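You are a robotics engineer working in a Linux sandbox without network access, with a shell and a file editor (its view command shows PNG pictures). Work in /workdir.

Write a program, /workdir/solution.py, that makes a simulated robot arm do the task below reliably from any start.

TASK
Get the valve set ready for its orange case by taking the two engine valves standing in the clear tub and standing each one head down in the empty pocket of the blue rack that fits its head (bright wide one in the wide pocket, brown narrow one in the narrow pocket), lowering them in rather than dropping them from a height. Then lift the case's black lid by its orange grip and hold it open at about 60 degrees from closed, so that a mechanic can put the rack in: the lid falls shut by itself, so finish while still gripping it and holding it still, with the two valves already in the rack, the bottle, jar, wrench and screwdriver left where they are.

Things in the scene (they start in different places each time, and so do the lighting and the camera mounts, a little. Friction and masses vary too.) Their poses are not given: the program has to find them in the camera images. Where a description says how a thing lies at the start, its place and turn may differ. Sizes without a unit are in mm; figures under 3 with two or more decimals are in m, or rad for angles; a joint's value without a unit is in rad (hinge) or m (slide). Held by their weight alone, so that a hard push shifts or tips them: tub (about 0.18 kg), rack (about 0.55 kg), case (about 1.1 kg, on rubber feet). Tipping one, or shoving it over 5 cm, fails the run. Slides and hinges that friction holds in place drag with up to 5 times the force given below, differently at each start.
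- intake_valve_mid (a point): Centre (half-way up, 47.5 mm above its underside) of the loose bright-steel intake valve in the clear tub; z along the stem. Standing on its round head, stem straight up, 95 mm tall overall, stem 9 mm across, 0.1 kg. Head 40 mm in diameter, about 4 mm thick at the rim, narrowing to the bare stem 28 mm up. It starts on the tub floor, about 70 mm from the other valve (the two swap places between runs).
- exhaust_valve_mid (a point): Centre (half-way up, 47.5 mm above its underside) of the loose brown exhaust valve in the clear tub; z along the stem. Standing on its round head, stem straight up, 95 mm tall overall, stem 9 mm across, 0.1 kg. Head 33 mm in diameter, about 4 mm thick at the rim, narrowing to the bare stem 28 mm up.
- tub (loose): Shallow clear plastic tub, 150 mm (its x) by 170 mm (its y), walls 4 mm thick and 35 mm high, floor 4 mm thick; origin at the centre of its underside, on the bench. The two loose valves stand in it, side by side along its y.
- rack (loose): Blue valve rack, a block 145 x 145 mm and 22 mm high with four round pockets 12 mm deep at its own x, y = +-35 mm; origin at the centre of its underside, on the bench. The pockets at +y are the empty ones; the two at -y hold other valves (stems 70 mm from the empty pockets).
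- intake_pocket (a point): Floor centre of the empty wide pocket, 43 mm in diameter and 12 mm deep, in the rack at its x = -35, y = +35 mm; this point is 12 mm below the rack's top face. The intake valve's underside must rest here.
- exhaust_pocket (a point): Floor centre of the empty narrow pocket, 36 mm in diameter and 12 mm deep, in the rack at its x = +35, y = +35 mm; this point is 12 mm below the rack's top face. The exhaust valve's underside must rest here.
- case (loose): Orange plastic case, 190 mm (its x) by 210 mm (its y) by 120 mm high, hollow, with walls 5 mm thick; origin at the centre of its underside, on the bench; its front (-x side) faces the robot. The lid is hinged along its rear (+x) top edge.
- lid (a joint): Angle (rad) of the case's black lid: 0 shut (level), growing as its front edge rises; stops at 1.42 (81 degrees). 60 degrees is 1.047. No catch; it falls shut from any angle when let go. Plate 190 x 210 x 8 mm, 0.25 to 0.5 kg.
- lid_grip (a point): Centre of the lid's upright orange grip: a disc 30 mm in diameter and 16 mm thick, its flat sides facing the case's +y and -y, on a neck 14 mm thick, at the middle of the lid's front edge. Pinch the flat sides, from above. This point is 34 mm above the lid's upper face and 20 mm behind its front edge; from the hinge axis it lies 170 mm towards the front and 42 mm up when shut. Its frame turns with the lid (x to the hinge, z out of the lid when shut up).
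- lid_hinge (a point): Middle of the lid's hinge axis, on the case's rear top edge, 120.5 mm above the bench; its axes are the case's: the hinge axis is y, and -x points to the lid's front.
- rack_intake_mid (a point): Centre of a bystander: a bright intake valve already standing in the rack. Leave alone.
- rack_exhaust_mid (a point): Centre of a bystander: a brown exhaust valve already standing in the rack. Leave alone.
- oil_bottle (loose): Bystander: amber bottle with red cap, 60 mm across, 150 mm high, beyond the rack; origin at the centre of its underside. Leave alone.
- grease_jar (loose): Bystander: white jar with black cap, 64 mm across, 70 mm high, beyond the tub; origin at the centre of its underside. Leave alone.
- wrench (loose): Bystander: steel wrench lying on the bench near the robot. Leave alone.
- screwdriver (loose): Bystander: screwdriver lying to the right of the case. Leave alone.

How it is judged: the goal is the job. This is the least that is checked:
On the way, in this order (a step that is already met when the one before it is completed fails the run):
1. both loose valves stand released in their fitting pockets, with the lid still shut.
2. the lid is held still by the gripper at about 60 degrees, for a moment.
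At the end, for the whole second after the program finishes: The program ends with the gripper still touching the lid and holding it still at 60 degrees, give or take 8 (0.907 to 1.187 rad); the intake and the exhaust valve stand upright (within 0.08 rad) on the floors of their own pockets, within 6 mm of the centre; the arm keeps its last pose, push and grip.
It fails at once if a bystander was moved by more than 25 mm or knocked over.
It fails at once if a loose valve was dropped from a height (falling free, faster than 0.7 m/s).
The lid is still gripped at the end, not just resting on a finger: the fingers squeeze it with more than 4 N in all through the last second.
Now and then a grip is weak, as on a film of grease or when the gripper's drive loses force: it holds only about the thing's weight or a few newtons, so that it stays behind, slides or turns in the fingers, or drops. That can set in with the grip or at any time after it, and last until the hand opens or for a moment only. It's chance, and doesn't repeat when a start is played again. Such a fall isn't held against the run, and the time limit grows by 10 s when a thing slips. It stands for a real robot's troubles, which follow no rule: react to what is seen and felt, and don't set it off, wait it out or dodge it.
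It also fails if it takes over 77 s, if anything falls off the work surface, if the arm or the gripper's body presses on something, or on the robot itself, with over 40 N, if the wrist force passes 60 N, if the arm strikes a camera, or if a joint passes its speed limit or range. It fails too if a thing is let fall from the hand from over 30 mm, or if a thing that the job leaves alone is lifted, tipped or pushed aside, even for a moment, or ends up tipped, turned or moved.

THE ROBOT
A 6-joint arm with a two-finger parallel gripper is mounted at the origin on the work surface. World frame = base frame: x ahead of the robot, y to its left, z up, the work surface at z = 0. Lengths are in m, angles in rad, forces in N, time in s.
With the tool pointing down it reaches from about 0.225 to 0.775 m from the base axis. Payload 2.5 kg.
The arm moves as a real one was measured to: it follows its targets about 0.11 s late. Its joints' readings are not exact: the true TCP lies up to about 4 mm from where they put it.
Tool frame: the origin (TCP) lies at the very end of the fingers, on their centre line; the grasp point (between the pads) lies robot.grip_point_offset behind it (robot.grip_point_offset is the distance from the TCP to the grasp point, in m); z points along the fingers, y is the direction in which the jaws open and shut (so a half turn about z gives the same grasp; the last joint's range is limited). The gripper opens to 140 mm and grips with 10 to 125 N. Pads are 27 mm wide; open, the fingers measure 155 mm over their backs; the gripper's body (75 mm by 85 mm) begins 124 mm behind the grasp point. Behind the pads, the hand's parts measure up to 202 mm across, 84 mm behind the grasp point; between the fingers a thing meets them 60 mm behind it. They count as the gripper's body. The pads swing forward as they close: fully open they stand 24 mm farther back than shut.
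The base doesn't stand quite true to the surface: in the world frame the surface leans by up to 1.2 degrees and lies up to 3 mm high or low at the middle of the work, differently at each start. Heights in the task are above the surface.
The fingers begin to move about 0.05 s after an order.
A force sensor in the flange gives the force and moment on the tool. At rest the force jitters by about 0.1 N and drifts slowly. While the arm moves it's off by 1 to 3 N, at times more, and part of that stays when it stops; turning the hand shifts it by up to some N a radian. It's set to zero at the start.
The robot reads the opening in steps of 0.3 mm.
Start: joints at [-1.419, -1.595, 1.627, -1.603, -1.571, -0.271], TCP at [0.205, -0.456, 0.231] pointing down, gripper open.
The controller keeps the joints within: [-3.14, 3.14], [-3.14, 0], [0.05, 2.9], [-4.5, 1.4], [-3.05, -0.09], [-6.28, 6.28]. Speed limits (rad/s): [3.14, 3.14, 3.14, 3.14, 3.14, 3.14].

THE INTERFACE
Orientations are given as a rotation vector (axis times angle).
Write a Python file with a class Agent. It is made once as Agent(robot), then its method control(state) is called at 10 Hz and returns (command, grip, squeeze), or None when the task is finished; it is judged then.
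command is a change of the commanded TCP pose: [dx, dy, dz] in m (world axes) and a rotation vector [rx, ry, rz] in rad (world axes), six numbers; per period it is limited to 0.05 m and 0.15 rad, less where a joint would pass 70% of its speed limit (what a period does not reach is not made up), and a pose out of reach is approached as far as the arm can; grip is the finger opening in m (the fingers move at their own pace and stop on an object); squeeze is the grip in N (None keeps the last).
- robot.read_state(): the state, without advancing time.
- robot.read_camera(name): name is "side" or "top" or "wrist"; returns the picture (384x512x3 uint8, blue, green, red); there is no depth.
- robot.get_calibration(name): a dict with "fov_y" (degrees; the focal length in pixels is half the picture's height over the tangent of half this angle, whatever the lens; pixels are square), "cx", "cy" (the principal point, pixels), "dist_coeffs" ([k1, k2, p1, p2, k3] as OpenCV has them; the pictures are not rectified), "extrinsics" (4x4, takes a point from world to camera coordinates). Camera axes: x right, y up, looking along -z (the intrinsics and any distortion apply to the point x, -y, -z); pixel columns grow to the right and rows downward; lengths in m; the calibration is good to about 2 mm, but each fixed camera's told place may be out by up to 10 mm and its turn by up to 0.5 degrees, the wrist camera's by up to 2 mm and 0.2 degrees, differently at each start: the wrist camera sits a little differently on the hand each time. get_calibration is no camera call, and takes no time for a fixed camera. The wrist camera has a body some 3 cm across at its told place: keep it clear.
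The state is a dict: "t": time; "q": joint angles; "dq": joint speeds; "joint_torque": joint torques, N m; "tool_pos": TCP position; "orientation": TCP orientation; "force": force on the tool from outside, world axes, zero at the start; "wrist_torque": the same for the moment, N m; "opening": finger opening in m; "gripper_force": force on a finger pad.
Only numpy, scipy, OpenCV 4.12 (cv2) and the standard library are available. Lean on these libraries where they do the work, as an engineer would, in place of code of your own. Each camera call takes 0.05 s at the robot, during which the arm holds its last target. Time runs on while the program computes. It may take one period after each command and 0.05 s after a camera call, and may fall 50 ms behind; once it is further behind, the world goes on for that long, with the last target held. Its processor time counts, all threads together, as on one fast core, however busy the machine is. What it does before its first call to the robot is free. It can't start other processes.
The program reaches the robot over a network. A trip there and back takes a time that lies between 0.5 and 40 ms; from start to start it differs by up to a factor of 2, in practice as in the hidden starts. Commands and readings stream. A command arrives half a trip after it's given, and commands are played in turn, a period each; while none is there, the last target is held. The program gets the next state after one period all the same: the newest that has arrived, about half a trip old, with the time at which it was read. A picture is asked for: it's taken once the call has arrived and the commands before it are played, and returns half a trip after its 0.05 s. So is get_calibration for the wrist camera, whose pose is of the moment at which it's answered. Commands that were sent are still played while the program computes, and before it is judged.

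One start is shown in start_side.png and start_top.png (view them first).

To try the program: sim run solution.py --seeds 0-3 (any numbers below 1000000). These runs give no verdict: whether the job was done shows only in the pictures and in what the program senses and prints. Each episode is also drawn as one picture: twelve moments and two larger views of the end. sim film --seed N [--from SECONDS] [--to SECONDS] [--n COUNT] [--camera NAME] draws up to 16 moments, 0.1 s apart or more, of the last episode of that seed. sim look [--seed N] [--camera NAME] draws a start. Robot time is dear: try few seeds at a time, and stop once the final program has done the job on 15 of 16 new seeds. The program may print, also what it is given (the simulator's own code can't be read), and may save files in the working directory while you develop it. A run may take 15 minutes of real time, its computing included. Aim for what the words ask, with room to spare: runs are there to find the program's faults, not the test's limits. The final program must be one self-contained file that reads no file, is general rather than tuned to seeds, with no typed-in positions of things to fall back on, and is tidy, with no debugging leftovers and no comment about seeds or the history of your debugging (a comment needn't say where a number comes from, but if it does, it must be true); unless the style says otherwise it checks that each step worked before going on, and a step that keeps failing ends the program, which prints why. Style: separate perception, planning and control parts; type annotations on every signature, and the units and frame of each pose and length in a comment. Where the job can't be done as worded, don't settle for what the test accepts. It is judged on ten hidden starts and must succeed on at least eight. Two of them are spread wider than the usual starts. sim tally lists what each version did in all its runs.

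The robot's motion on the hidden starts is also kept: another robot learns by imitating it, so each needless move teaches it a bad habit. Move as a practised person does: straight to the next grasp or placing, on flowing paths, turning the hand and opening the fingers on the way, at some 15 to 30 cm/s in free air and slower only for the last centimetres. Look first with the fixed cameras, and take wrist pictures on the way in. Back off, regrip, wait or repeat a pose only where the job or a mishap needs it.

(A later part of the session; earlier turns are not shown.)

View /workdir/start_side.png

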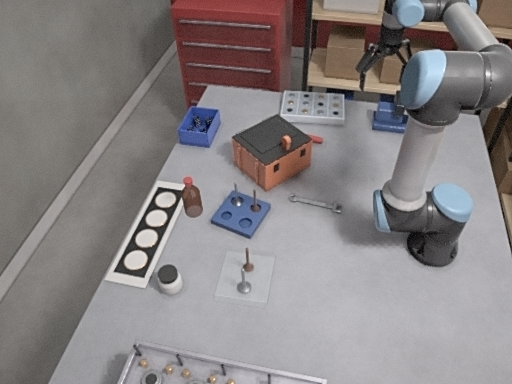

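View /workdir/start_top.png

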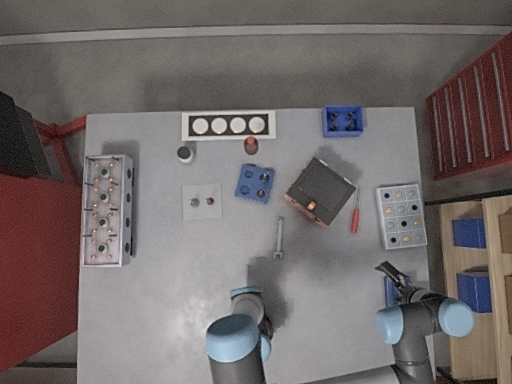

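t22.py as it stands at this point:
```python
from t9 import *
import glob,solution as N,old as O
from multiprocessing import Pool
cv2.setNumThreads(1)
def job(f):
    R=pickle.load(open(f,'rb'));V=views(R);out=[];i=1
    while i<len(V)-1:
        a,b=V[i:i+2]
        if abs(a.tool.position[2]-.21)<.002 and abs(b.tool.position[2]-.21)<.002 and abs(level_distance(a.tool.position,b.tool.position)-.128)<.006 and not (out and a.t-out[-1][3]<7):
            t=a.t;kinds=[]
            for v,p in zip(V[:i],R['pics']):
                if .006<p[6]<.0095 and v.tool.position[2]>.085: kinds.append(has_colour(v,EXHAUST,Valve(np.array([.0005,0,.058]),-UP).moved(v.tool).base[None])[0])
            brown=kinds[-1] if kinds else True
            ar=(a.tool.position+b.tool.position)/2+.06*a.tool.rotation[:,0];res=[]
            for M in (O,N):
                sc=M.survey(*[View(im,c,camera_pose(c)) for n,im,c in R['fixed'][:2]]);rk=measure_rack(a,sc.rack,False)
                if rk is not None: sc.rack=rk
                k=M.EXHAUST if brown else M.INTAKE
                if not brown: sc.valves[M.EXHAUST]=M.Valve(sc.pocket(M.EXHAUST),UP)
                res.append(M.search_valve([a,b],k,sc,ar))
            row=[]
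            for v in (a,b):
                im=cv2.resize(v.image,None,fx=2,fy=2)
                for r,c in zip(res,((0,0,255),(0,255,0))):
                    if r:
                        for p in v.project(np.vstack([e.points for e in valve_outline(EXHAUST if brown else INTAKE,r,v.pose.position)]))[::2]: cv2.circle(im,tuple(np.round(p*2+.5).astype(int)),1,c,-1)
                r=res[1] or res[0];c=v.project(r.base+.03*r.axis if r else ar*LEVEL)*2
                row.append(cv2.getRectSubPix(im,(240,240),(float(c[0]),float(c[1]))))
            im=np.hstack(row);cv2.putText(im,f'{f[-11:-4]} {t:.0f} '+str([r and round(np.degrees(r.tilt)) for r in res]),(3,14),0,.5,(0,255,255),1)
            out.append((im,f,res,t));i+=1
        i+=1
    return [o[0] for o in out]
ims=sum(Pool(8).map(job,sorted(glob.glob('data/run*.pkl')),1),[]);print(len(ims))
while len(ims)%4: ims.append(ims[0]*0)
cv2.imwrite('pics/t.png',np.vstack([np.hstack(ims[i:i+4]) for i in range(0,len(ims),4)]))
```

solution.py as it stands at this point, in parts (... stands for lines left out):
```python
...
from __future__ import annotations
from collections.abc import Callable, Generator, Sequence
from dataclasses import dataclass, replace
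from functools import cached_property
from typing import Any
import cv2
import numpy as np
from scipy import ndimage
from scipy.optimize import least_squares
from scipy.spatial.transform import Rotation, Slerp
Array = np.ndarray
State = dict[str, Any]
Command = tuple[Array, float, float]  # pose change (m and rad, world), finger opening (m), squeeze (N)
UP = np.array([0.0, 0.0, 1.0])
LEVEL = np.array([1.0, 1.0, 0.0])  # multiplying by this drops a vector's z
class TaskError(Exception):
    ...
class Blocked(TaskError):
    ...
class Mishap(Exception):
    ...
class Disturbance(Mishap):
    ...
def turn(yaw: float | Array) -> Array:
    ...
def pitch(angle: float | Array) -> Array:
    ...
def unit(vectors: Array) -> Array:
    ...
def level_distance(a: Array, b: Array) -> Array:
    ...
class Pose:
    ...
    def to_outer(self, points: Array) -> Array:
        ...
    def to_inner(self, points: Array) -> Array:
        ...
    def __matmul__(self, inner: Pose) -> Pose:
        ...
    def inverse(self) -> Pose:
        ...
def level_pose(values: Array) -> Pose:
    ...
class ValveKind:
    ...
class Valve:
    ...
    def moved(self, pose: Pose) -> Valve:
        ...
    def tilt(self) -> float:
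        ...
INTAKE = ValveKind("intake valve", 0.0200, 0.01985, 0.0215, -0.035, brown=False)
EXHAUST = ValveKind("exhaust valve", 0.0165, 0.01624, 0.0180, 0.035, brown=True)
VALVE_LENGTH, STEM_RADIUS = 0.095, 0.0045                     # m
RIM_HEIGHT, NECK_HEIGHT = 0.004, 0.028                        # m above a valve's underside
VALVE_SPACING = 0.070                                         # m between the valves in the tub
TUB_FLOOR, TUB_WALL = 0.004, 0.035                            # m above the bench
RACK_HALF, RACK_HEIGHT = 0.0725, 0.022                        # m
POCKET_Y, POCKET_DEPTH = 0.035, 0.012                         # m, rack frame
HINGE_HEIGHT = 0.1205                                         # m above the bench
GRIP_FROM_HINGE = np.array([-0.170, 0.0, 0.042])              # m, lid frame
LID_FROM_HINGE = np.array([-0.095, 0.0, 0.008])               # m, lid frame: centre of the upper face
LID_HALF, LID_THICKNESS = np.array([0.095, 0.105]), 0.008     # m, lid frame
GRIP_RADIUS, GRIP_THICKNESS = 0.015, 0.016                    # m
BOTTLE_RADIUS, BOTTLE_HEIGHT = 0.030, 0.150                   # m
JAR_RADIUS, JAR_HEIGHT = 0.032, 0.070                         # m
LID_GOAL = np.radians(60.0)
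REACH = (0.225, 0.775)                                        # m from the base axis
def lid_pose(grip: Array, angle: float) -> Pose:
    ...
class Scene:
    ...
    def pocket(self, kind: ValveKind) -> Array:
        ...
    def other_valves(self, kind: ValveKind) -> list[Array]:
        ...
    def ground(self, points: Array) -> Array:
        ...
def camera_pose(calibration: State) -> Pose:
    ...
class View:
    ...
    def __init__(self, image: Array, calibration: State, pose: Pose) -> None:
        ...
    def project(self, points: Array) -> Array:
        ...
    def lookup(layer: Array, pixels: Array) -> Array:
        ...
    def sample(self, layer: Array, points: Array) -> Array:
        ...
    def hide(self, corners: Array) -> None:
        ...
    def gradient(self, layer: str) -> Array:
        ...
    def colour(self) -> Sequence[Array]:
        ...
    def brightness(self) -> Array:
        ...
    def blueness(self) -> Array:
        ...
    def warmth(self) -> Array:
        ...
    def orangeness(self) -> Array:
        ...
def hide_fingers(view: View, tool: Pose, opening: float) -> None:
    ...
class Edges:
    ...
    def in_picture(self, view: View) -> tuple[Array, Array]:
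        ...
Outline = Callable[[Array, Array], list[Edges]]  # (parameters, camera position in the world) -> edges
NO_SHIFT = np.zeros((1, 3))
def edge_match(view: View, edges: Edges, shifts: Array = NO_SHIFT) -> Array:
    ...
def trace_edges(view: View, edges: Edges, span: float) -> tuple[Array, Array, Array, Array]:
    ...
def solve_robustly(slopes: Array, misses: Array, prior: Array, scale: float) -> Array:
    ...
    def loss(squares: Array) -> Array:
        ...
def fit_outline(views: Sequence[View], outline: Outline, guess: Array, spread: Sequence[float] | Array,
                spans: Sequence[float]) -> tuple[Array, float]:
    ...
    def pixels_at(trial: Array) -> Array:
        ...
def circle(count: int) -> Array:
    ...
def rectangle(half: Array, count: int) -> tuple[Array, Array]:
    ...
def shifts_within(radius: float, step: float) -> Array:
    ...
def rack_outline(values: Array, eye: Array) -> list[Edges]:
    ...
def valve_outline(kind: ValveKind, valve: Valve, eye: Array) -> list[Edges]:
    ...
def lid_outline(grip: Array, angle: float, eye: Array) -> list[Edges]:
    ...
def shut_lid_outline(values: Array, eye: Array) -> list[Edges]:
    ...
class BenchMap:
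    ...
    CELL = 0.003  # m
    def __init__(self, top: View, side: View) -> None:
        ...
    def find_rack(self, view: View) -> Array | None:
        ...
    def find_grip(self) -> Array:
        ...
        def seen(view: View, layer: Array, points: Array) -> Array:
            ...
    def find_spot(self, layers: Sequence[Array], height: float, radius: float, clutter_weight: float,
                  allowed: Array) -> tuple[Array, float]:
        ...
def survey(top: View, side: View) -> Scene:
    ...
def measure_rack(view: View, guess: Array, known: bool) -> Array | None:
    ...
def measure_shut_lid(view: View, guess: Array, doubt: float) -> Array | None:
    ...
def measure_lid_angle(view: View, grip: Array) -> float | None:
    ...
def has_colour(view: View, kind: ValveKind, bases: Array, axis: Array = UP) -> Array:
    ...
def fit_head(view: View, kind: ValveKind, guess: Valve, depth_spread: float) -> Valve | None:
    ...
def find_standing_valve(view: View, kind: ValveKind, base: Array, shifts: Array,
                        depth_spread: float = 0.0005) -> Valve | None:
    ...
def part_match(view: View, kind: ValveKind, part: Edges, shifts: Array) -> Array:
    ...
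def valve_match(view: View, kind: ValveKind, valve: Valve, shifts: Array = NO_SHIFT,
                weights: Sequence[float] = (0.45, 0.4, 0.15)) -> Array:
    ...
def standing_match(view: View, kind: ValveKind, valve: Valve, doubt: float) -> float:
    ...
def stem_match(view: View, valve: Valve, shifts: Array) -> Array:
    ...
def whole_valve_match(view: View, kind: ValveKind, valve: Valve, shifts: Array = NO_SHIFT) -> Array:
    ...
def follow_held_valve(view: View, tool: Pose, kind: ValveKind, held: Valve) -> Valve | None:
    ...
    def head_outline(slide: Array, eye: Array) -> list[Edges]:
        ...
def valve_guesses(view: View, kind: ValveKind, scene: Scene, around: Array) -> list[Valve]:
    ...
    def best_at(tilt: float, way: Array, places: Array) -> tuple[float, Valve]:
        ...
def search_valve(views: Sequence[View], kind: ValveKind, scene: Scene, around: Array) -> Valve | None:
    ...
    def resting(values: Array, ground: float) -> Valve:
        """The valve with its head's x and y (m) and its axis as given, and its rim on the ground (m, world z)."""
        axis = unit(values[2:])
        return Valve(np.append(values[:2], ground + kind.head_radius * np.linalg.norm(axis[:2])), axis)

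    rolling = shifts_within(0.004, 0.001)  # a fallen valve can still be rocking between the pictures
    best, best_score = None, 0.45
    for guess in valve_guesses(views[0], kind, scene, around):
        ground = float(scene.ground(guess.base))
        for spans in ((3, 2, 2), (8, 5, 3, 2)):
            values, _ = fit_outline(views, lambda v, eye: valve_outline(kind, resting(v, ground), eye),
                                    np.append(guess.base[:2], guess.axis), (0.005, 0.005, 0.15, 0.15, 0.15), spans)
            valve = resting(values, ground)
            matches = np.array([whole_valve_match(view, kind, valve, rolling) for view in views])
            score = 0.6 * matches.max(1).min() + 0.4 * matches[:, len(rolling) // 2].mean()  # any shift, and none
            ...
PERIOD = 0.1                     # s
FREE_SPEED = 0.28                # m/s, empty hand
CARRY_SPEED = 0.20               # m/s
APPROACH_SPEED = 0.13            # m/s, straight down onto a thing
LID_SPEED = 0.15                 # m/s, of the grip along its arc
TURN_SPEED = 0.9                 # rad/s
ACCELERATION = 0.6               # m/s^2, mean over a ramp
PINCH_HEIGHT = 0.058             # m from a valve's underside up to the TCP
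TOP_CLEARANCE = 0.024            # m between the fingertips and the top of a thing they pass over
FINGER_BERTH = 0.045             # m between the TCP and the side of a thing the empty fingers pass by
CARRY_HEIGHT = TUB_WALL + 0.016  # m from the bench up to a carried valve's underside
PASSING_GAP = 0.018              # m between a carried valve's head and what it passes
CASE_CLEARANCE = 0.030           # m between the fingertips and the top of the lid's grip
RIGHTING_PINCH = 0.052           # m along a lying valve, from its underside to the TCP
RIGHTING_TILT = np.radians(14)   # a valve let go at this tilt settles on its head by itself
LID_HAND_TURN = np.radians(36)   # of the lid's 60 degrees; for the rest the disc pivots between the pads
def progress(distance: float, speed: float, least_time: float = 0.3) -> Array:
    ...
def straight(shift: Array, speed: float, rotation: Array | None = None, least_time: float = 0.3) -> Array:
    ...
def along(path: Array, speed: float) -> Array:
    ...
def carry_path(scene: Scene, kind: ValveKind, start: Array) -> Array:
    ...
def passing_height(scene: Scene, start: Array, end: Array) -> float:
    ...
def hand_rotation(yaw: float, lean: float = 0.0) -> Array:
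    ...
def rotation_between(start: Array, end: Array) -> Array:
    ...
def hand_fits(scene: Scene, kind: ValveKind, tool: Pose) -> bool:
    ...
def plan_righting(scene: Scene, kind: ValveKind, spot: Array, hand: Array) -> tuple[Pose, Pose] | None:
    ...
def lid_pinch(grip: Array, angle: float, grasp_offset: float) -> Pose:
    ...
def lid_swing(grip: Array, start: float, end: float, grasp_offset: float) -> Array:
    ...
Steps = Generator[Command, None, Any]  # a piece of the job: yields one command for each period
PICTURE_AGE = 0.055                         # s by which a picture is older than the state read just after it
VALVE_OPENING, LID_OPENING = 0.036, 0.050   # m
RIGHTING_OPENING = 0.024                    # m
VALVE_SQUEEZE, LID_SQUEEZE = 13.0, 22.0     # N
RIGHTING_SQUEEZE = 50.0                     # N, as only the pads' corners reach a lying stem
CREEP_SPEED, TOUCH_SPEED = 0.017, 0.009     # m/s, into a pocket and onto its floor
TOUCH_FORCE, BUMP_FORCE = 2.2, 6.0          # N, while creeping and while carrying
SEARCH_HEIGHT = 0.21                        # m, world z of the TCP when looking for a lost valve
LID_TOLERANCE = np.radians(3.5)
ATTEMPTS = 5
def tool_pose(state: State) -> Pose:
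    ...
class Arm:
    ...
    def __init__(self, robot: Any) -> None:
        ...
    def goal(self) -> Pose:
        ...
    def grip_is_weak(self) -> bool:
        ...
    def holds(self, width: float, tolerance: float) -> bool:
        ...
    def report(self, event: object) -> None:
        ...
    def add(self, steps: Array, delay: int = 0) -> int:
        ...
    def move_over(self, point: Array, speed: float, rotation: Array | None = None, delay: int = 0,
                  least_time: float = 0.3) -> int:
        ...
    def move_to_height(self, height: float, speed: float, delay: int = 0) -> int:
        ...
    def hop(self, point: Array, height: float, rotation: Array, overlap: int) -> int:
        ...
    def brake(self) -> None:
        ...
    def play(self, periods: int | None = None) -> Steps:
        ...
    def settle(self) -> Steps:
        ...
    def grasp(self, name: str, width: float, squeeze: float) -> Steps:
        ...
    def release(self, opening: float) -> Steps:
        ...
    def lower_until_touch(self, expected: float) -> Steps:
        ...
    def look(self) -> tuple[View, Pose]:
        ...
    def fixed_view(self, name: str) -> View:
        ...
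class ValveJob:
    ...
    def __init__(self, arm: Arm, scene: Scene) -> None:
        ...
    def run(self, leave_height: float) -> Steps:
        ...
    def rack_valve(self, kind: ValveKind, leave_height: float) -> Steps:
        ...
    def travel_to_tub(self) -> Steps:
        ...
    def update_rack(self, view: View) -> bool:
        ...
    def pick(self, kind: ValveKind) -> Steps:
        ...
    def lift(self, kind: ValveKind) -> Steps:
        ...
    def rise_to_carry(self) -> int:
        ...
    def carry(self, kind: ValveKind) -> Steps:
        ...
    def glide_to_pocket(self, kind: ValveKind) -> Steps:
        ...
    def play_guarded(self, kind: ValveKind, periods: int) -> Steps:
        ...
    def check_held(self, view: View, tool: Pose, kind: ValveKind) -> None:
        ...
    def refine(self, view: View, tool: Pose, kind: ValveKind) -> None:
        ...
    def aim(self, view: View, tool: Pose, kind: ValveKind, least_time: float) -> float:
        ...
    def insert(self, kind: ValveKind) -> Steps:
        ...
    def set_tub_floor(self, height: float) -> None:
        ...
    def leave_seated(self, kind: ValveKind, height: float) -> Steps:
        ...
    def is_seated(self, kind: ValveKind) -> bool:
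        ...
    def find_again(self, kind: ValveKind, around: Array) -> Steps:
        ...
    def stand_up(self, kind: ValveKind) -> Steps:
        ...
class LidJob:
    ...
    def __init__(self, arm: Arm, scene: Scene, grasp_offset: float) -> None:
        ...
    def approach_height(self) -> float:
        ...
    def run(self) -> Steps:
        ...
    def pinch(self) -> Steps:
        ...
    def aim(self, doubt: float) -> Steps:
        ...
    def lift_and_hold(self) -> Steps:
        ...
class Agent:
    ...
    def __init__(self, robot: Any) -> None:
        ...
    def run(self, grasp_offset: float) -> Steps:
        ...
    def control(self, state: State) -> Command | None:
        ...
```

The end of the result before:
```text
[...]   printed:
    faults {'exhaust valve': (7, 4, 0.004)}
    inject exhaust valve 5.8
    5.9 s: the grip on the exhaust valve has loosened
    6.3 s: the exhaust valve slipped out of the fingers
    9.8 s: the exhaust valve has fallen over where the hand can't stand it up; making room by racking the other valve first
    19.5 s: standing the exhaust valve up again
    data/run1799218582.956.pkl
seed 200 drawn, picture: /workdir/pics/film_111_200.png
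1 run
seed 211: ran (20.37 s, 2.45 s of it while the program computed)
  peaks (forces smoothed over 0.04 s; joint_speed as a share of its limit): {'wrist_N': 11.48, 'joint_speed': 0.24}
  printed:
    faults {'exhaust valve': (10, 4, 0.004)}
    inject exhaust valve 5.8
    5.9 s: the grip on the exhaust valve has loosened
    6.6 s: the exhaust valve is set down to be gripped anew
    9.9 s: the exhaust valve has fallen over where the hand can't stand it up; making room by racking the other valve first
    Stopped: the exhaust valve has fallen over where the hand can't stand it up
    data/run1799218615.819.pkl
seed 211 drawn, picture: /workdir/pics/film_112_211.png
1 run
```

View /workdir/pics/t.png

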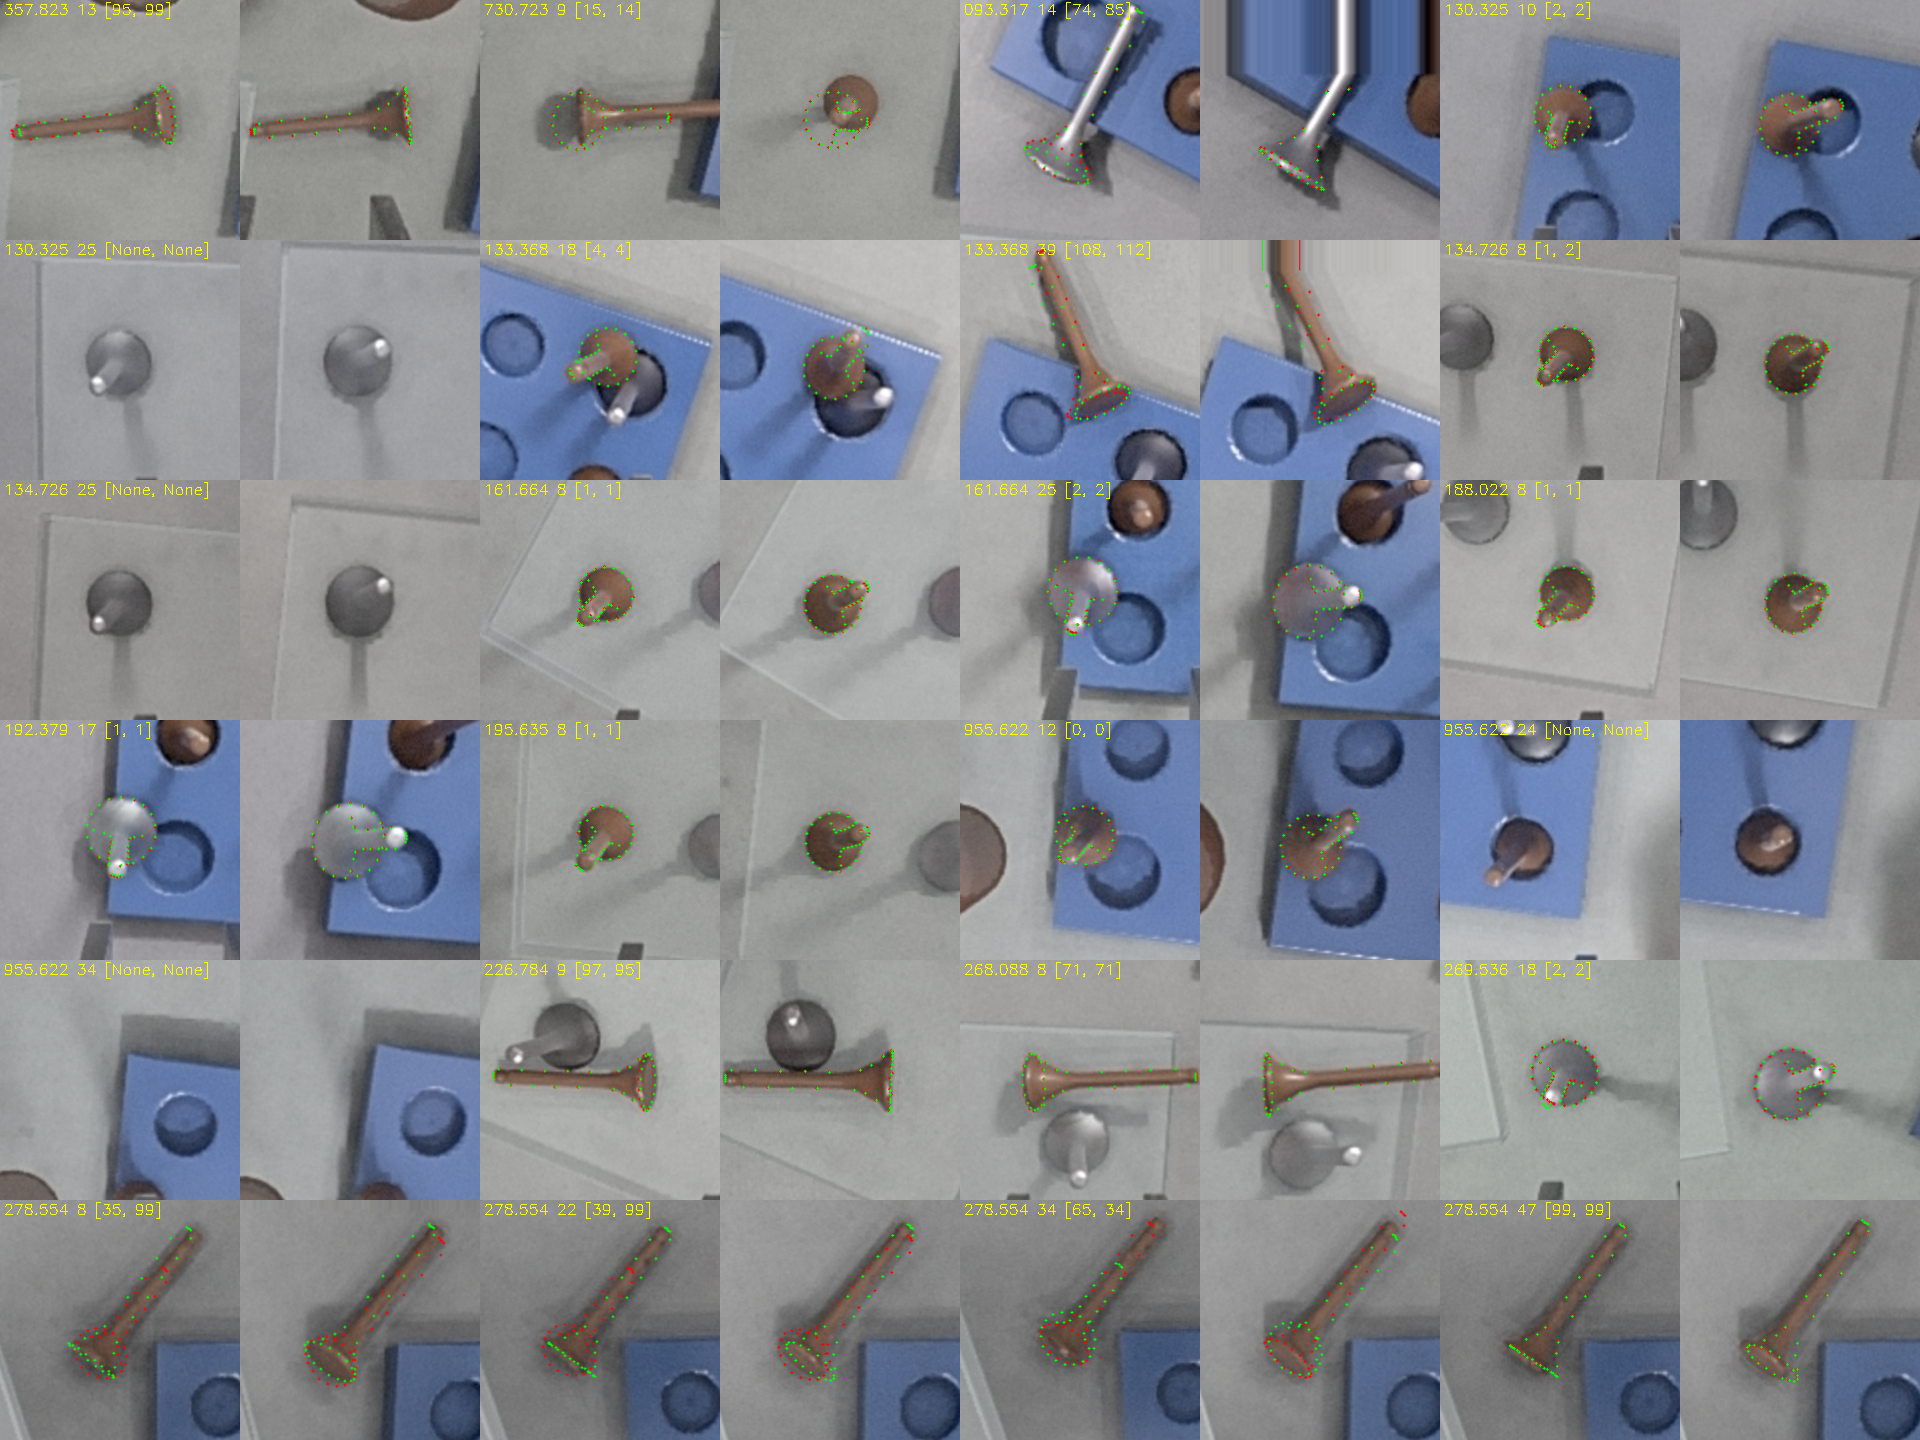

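```bash
cd /workdir && sed -i 's/score = 0.6 \* matches.max(1).min() + 0.4 \* matches/score = 0.8 * matches.max(1).min() + 0.2 * matches/' solution.py && sed -i 's/^            out.append((im/            print(f[-11:-4],round(t),[r and round(np.degrees(r.tilt)) for r in res]);out.append((im/' t22.py && OMP_NUM_THREADS=1 OPENBLAS_NUM_THREADS=1 python3 t22.py | grep -E '278.554|955.622'; awk 'length>120' solution.py; sim run solution.py --seeds 300-307 2>&1 | tail -60
```

```text
955.622 12 [0, 0]
955.622 24 [None, None]
955.622 34 [None, None]
278.554 8 [35, 99]
278.554 22 [39, 99]
278.554 34 [65, 34]
278.554 47 [99, 99]
seed 300: ran (22.87 s, 0.28 s of it while the program computed)
  peaks (forces smoothed over 0.04 s; joint_speed as a share of its limit): {'wrist_N': 15.3, 'joint_speed': 0.35}
seed 301: ran (25.35 s, 0.28 s of it while the program computed)
  peaks (forces smoothed over 0.04 s; joint_speed as a share of its limit): {'wrist_N': 19.1, 'joint_speed': 0.4}
seed 302: ran (22.53 s, 0.25 s of it while the program computed)
  peaks (forces smoothed over 0.04 s; joint_speed as a share of its limit): {'wrist_N': 22.88, 'joint_speed': 0.34}
seed 303: ran (22.57 s, 0.28 s of it while the program computed)
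  peaks (forces smoothed over 0.04 s; joint_speed as a share of its limit): {'wrist_N': 7.59, 'joint_speed': 0.38}
seed 304: ran (23.47 s, 0.28 s of it while the program computed)
  peaks (forces smoothed over 0.04 s; joint_speed as a share of its limit): {'wrist_N': 12.93, 'joint_speed': 0.39}
seed 305: ran (22.73 s, 0.33 s of it while the program computed)
  peaks (forces smoothed over 0.04 s; joint_speed as a share of its limit): {'wrist_N': 7.63, 'joint_speed': 0.34}
seed 306: ran (23.01 s, 0.24 s of it while the program computed)
  peaks (forces smoothed over 0.04 s; joint_speed as a share of its limit): {'wrist_N': 12.78, 'joint_speed': 0.33}
seed 307: ran (22.85 s, 0.27 s of it while the program computed)
  peaks (forces smoothed over 0.04 s; joint_speed as a share of its limit): {'wrist_N': 10.92, 'joint_speed': 0.38}
seed 300 drawn, picture: /workdir/pics/film_120_300.png
seed 301 drawn, picture: /workdir/pics/film_120_301.png
seed 302 drawn, picture: /workdir/pics/film_120_302.png
seed 303 drawn, picture: /workdir/pics/film_120_303.png
seed 304 drawn, picture: /workdir/pics/film_120_304.png
seed 305 drawn, picture: /workdir/pics/film_120_305.png
seed 306 drawn, picture: /workdir/pics/film_120_306.png
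seed 307 drawn, picture: /workdir/pics/film_120_307.png
8 run
```

```bash
cd /workdir && sim run solution.py --seeds 308-315 2>&1 | tail -60 | grep -v drawn; cat > m2.py <<'E'
import cv2,glob,numpy as np,sys
a=int(sys.argv[1]);ims=[]
for s in range(a,a+8):
    im=cv2.imread(sorted(glob.glob(f'pics/film_*_{s}.png'))[-1])
    r=np.hstack([im[675:],cv2.resize(np.vstack([im[:225,:300],im[450:675,900:]]),(300,450))]);cv2.putText(r,str(s),(200,30),0,1,(0,255,255),2);ims.append(cv2.resize(r,None,fx=.68,fy=.68,interpolation=cv2.INTER_AREA))
cv2.imwrite(f'pics/m{a}.png',np.vstack([np.hstack(ims[i:i+2]) for i in range(0,8,2)]))
E
python3 m2.py 300; python3 m2.py 308
```

View /workdir/pics/m300.png

View /workdir/pics/m308.png

```text
seed 308: ran (22.46 s, 0.24 s of it while the program computed)
  peaks (forces smoothed over 0.04 s; joint_speed as a share of its limit): {'wrist_N': 11.54, 'joint_speed': 0.36}
seed 309: ran (24.92 s, 0.36 s of it while the program computed)
  peaks (forces smoothed over 0.04 s; joint_speed as a share of its limit): {'wrist_N': 10.36, 'joint_speed': 0.4}
  printed:
    12.0 s: the intake valve slipped out of the fingers
seed 310: ran (23.15 s, 0.39 s of it while the program computed)
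  peaks (forces smoothed over 0.04 s; joint_speed as a share of its limit): {'wrist_N': 12.05, 'joint_speed': 0.35}
seed 311: ran (24.67 s, 0.22 s of it while the program computed)
  peaks (forces smoothed over 0.04 s; joint_speed as a share of its limit): {'wrist_N': 8.54, 'joint_speed': 0.38}
  printed:
    5.1 s: the exhaust valve slipped out of the fingers
seed 312: ran (24.92 s, 0.25 s of it while the program computed)
  peaks (forces smoothed over 0.04 s; joint_speed as a share of its limit): {'wrist_N': 12.98, 'joint_speed': 0.32}
seed 313: ran (24.79 s, 0.3 s of it while the program computed)
  peaks (forces smoothed over 0.04 s; joint_speed as a share of its limit): {'wrist_N': 9.56, 'joint_speed': 0.4}
seed 314: ran (23.4 s, 0.24 s of it while the program computed)
  peaks (forces smoothed over 0.04 s; joint_speed as a share of its limit): {'wrist_N': 14.1, 'joint_speed': 0.38}
seed 315: ran (22.62 s, 0.29 s of it while the program computed)
  peaks (forces smoothed over 0.04 s; joint_speed as a share of its limit): {'wrist_N': 16.7, 'joint_speed': 0.38}
8 run
```

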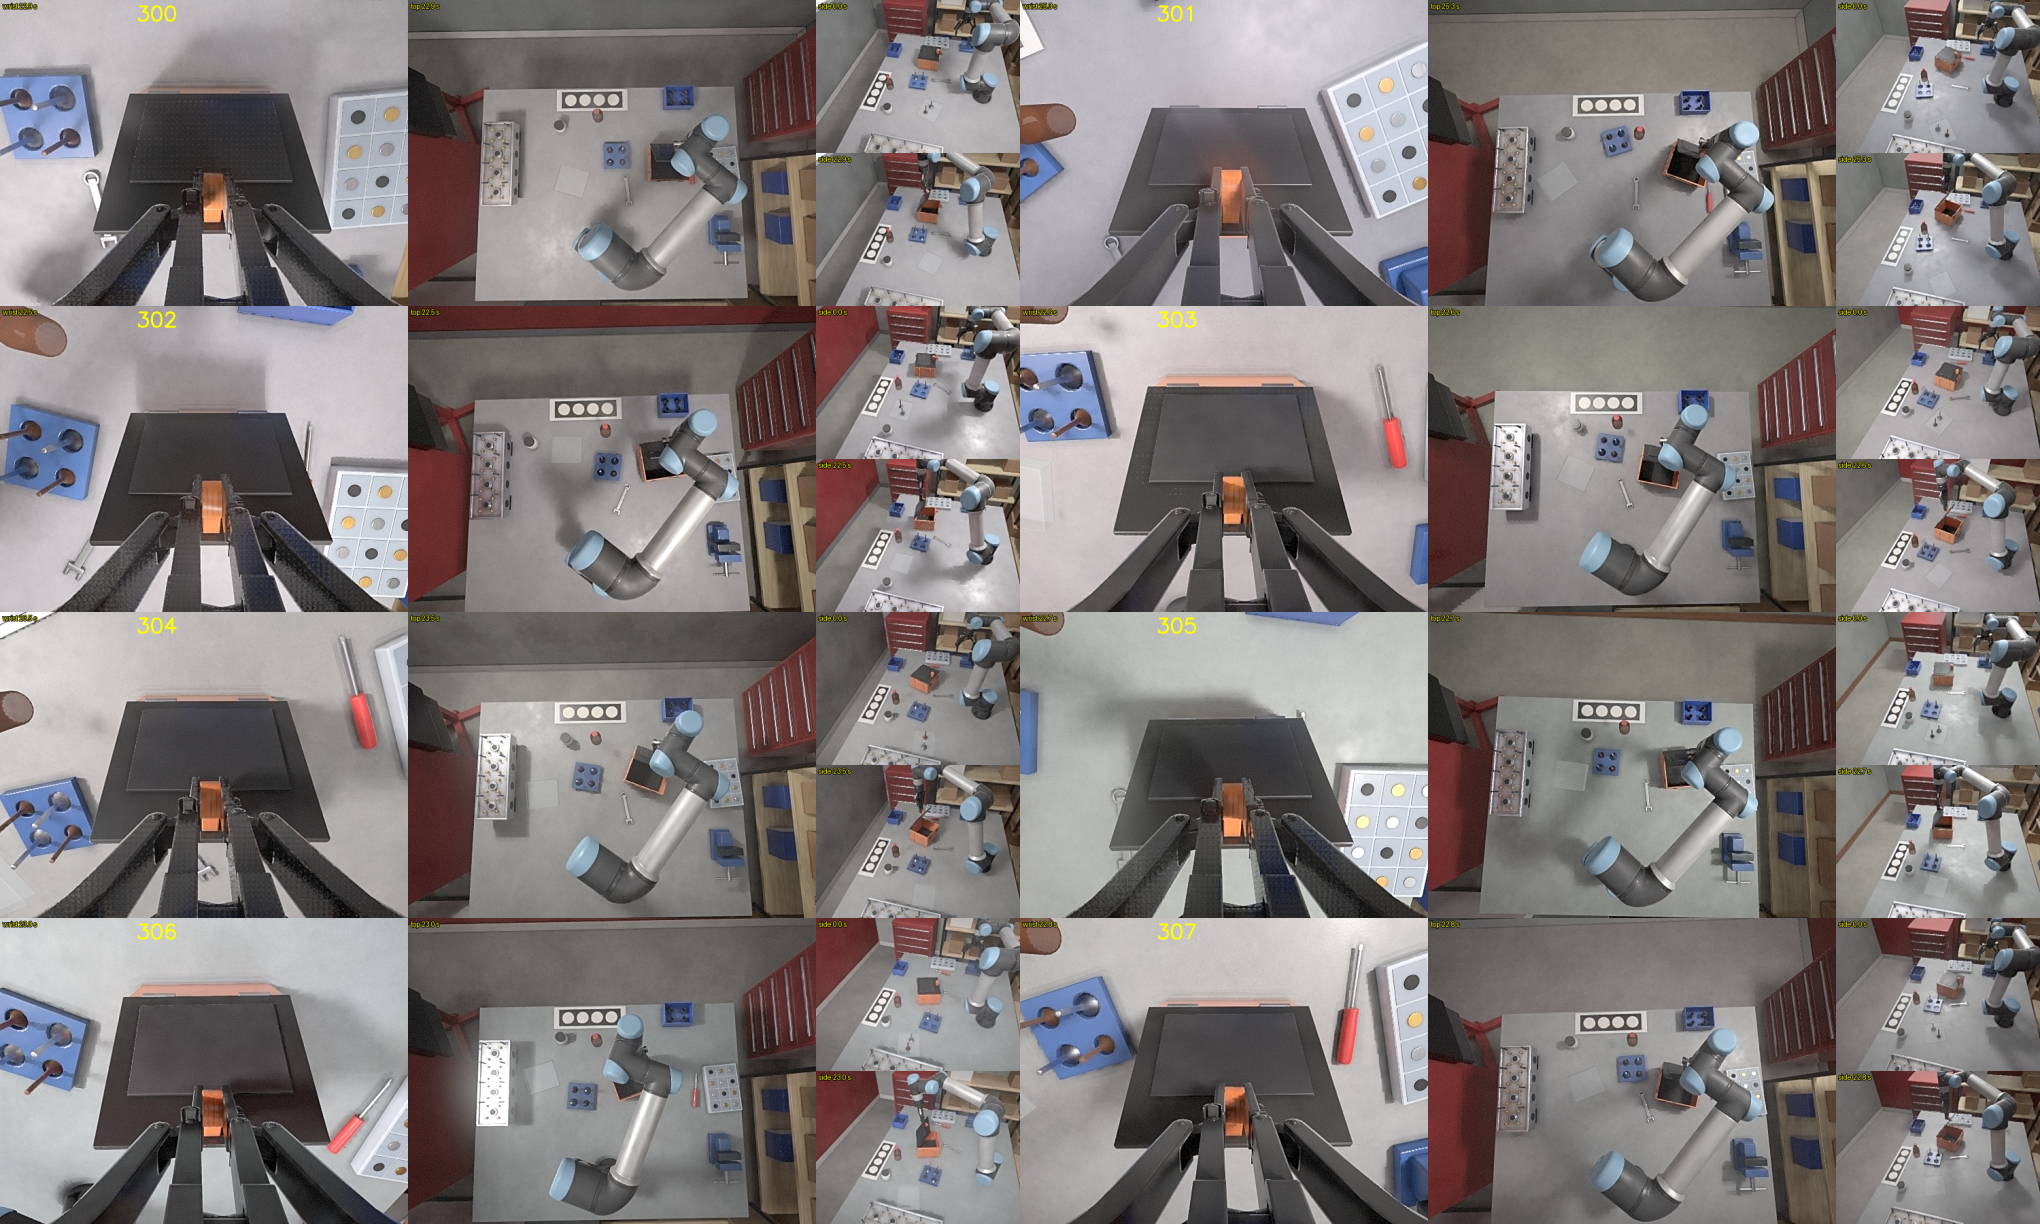

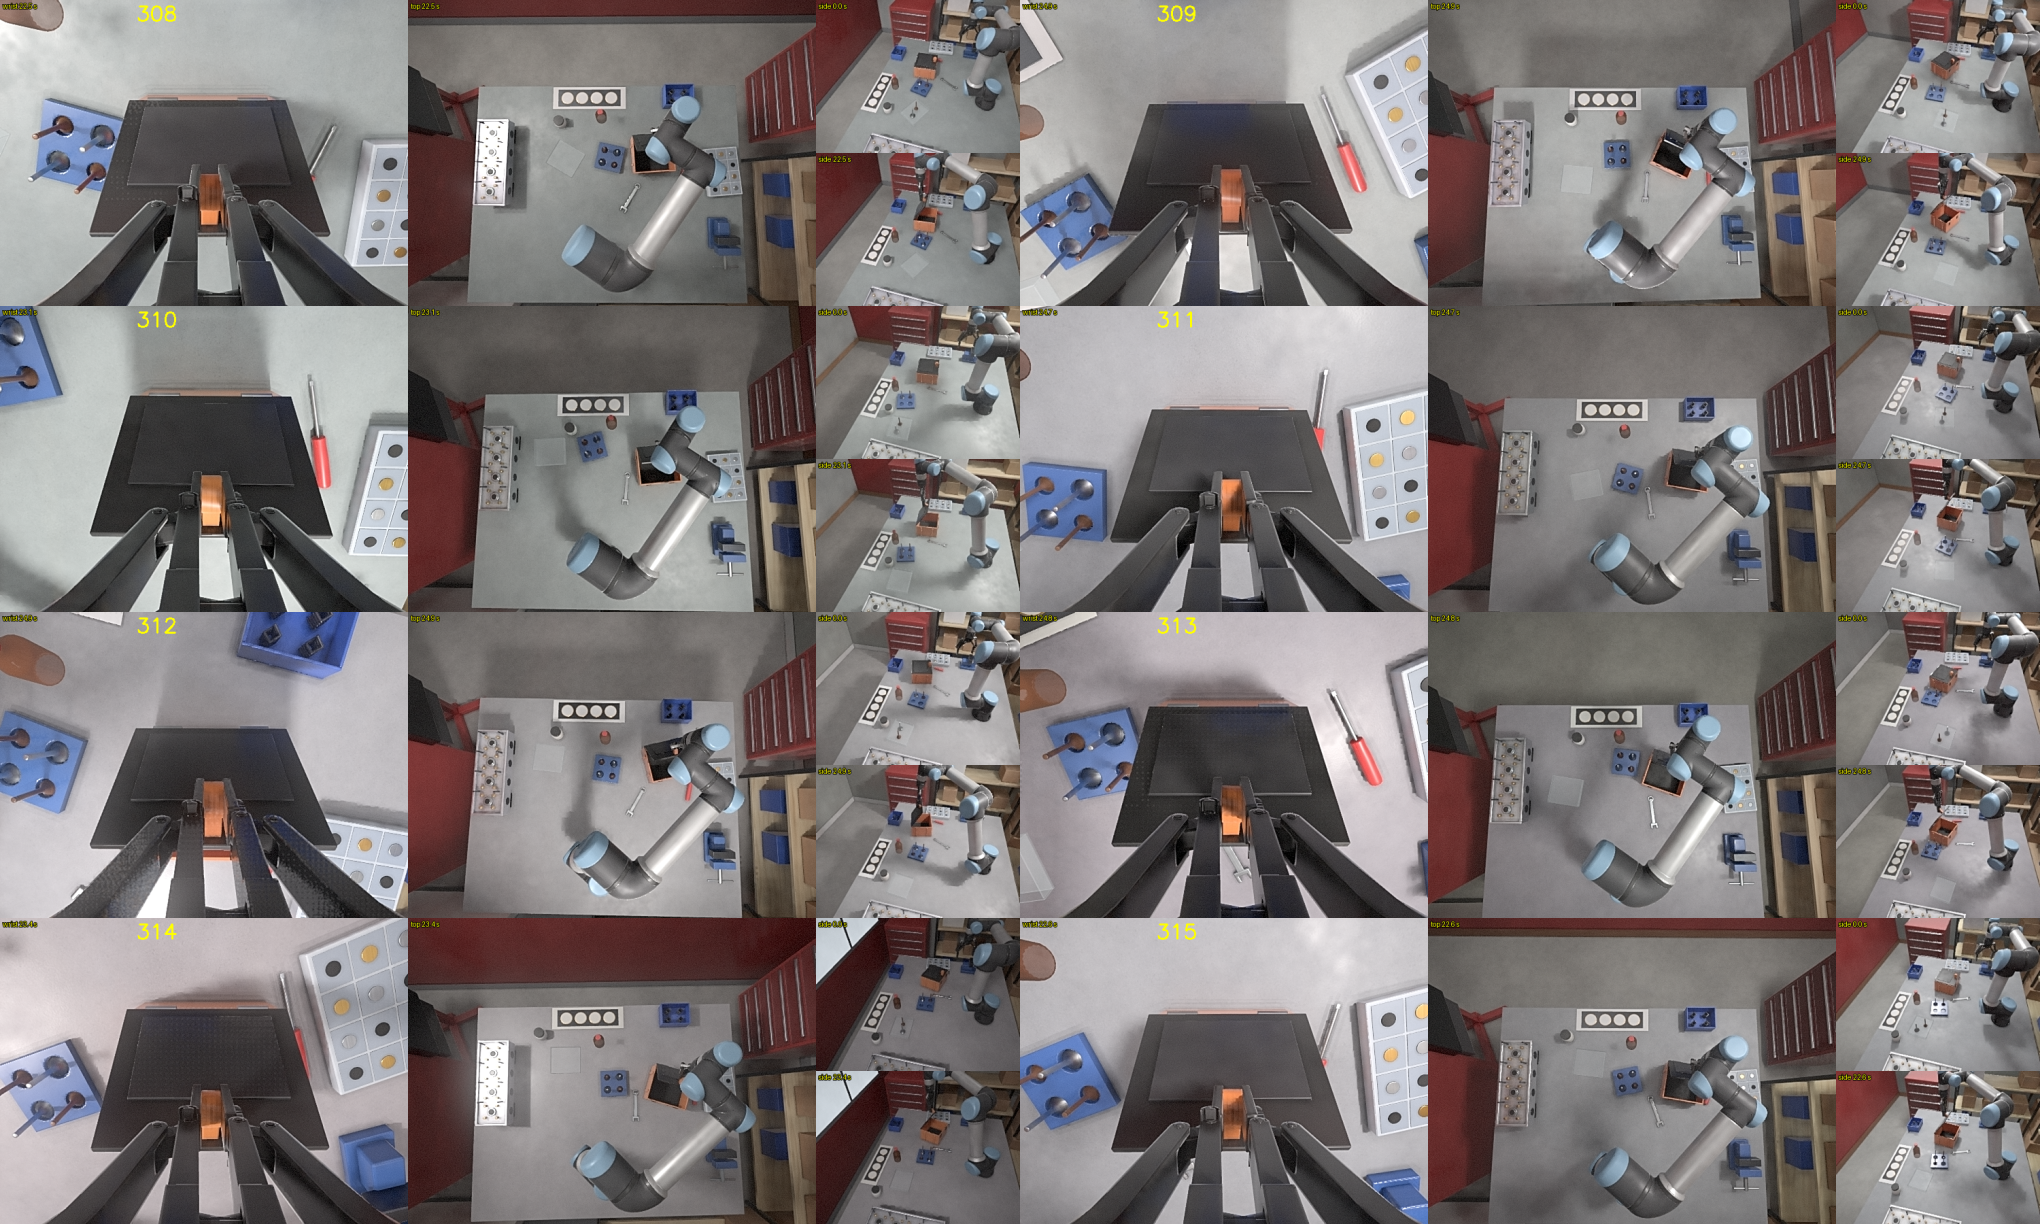

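```bash
cd /workdir && g(){ sim film --seed $1 --from $2 --to $3 --n 4 --camera wrist | grep -o '/[^ ]*png' | xargs -I{} cp {} pics/f$1.png; }; g 309 11.3 13.4; g 311 4.4 6.5; g 301 16 18.4; g 305 15 17.4; g 310 15 17.4; python3 -c "
import cv2,numpy as np
I=[cv2.imread(f'pics/f{s}.png') for s in (309,311,301,305,310)];cv2.imwrite('pics/t.png',np.vstack(I))"; sim tally | tail -12; grep -n -i -E "seed|debug|todo|open\(" solution.py; wc -l solution.py
```

View /workdir/pics/t.png

```text
version 4, dev.py: 12 runs, on seeds 3-14; peak wrist force 33 N, highest fall 0 mm, largest shift of a thing to be left alone 0 mm
version 5, dev.py: 4 runs, on seeds 6-9; peak wrist force 24 N, highest fall 0 mm, largest shift of a thing to be left alone 0 mm
version 6, dev.py: 6 runs, on seeds 15-20; peak wrist force 60 N, highest fall 36 mm, largest shift of a thing to be left alone 1 mm
version 7, dev.py: 6 runs, on seeds 15-20; peak wrist force 14 N, highest fall 199 mm, largest shift of a thing to be left alone 2 mm
version 8, dev.py: 8 runs, on seeds 21-28; peak wrist force 41 N, highest fall 15 mm, largest shift of a thing to be left alone 31 mm
version 9, dev.py: 16 runs, on seeds 100-115; peak wrist force 35 N, highest fall 0 mm, largest shift of a thing to be left alone 1 mm
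version 10, dev.py: 5 runs, on seeds 23,110,203,219,228; peak wrist force 19 N, highest fall 0 mm, largest shift of a thing to be left alone 0 mm
version 11, dev.py: 1 runs, on seeds 203; peak wrist force 12 N, highest fall 0 mm, largest shift of a thing to be left alone 0 mm
version 12, dev.py: 4 runs, on seeds 200,207,211,216; peak wrist force 15 N, highest fall 32 mm, largest shift of a thing to be left alone 9 mm
version 13, dev.py: 1 runs, on seeds 200; peak wrist force 12 N, highest fall 30 mm, largest shift of a thing to be left alone 0 mm
version 14, dev.py: 1 runs, on seeds 211; peak wrist force 12 N, highest fall 7 mm, largest shift of a thing to be left alone 3 mm
version 15, solution.py as it stands: 16 runs, on seeds 300-315; peak wrist force 23 N, highest fall 0 mm, largest shift of a thing to be left alone 0 mm
1425 solution.py
```

```text
read_image /workdir/pics/t.png failed: ret.returncode=1, ret.stderr=b'convert: the picture is 1200x4500 pixels; each side may be at most 4096\n'
```

```bash
cd /workdir && python3 -c "
import cv2,numpy as np
I=[cv2.imread(f'pics/f{s}.png') for s in (309,311,301,305,310)];I.append(I[0]*0);cv2.imwrite('pics/t.png',cv2.resize(np.vstack([np.hstack(I[:3]),np.hstack(I[3:])]),None,fx=.55,fy=.55,interpolation=cv2.INTER_AREA))"; sim tally | head -8
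```

View /workdir/pics/t.png

```text
versions 1-3: 48 runs
version 4, dev.py: 12 runs, on seeds 3-14; peak wrist force 33 N, highest fall 0 mm, largest shift of a thing to be left alone 0 mm
version 5, dev.py: 4 runs, on seeds 6-9; peak wrist force 24 N, highest fall 0 mm, largest shift of a thing to be left alone 0 mm
version 6, dev.py: 6 runs, on seeds 15-20; peak wrist force 60 N, highest fall 36 mm, largest shift of a thing to be left alone 1 mm
version 7, dev.py: 6 runs, on seeds 15-20; peak wrist force 14 N, highest fall 199 mm, largest shift of a thing to be left alone 2 mm
version 8, dev.py: 8 runs, on seeds 21-28; peak wrist force 41 N, highest fall 15 mm, largest shift of a thing to be left alone 31 mm
version 9, dev.py: 16 runs, on seeds 100-115; peak wrist force 35 N, highest fall 0 mm, largest shift of a thing to be left alone 1 mm
version 10, dev.py: 5 runs, on seeds 23,110,203,219,228; peak wrist force 19 N, highest fall 0 mm, largest shift of a thing to be left alone 0 mm
```

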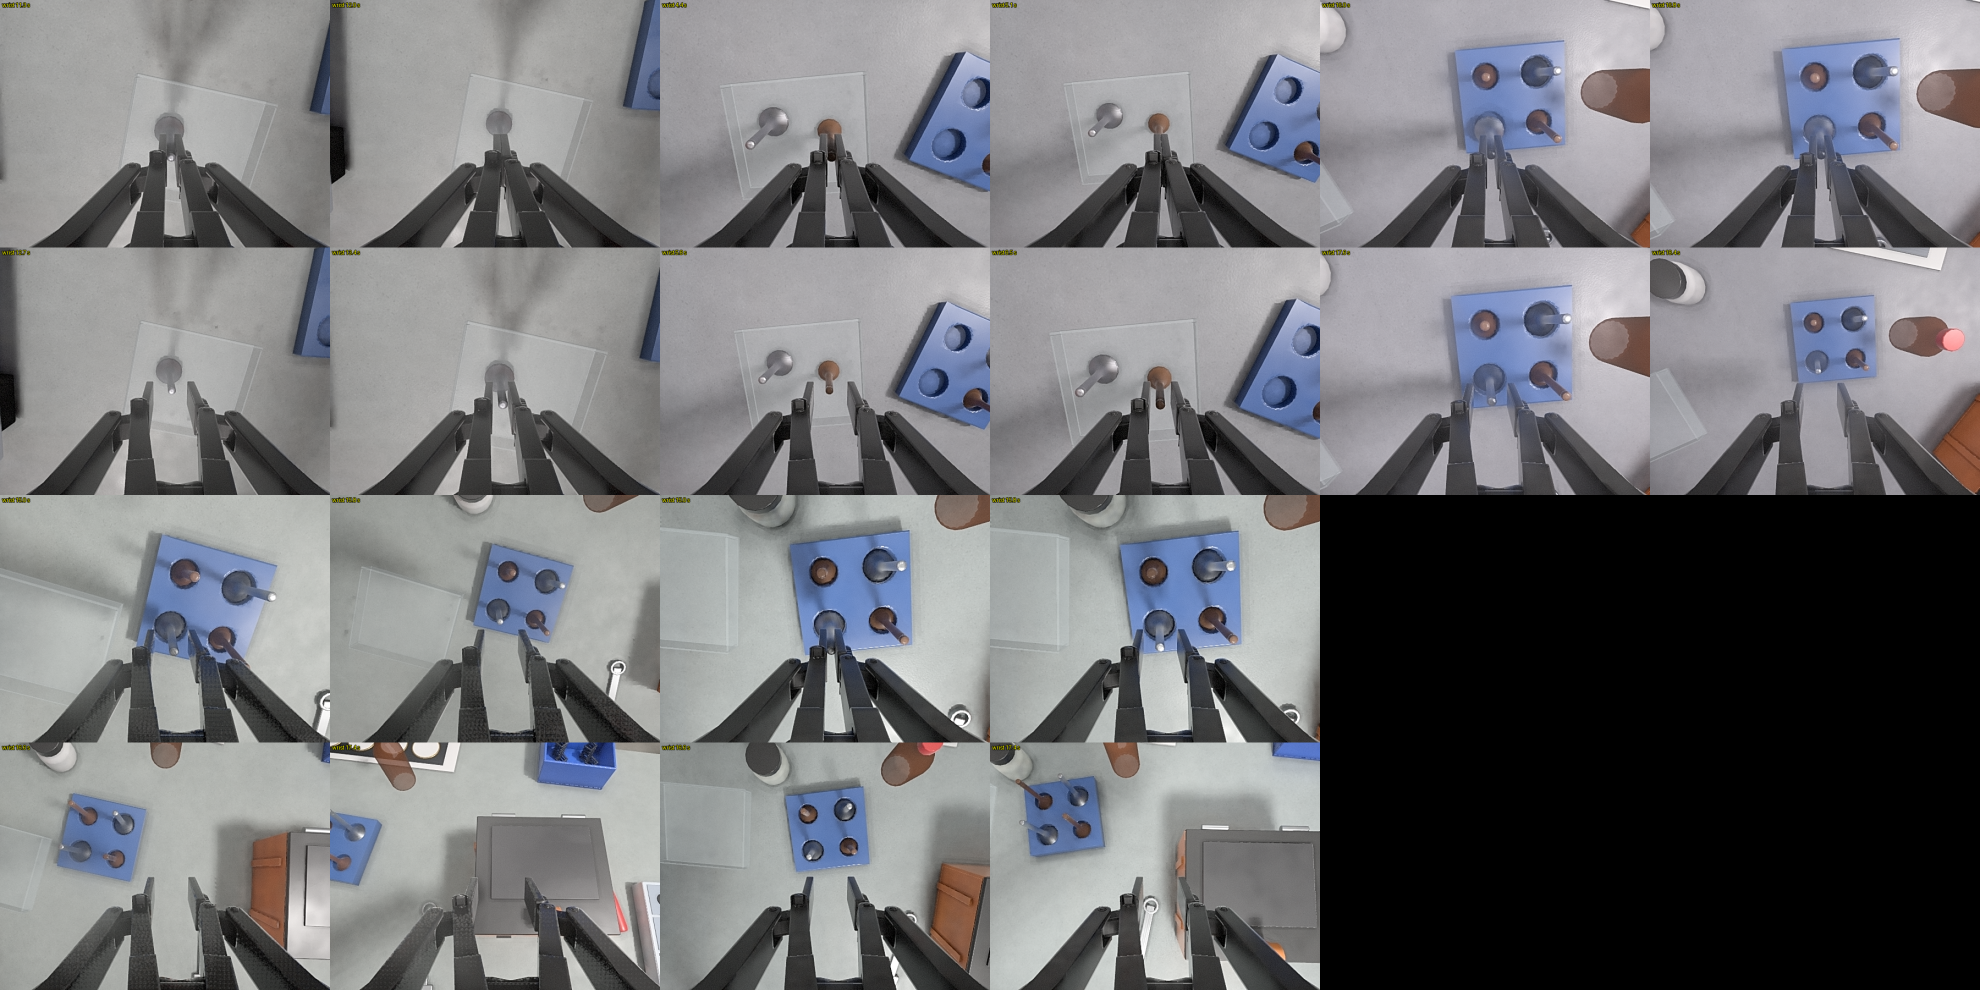

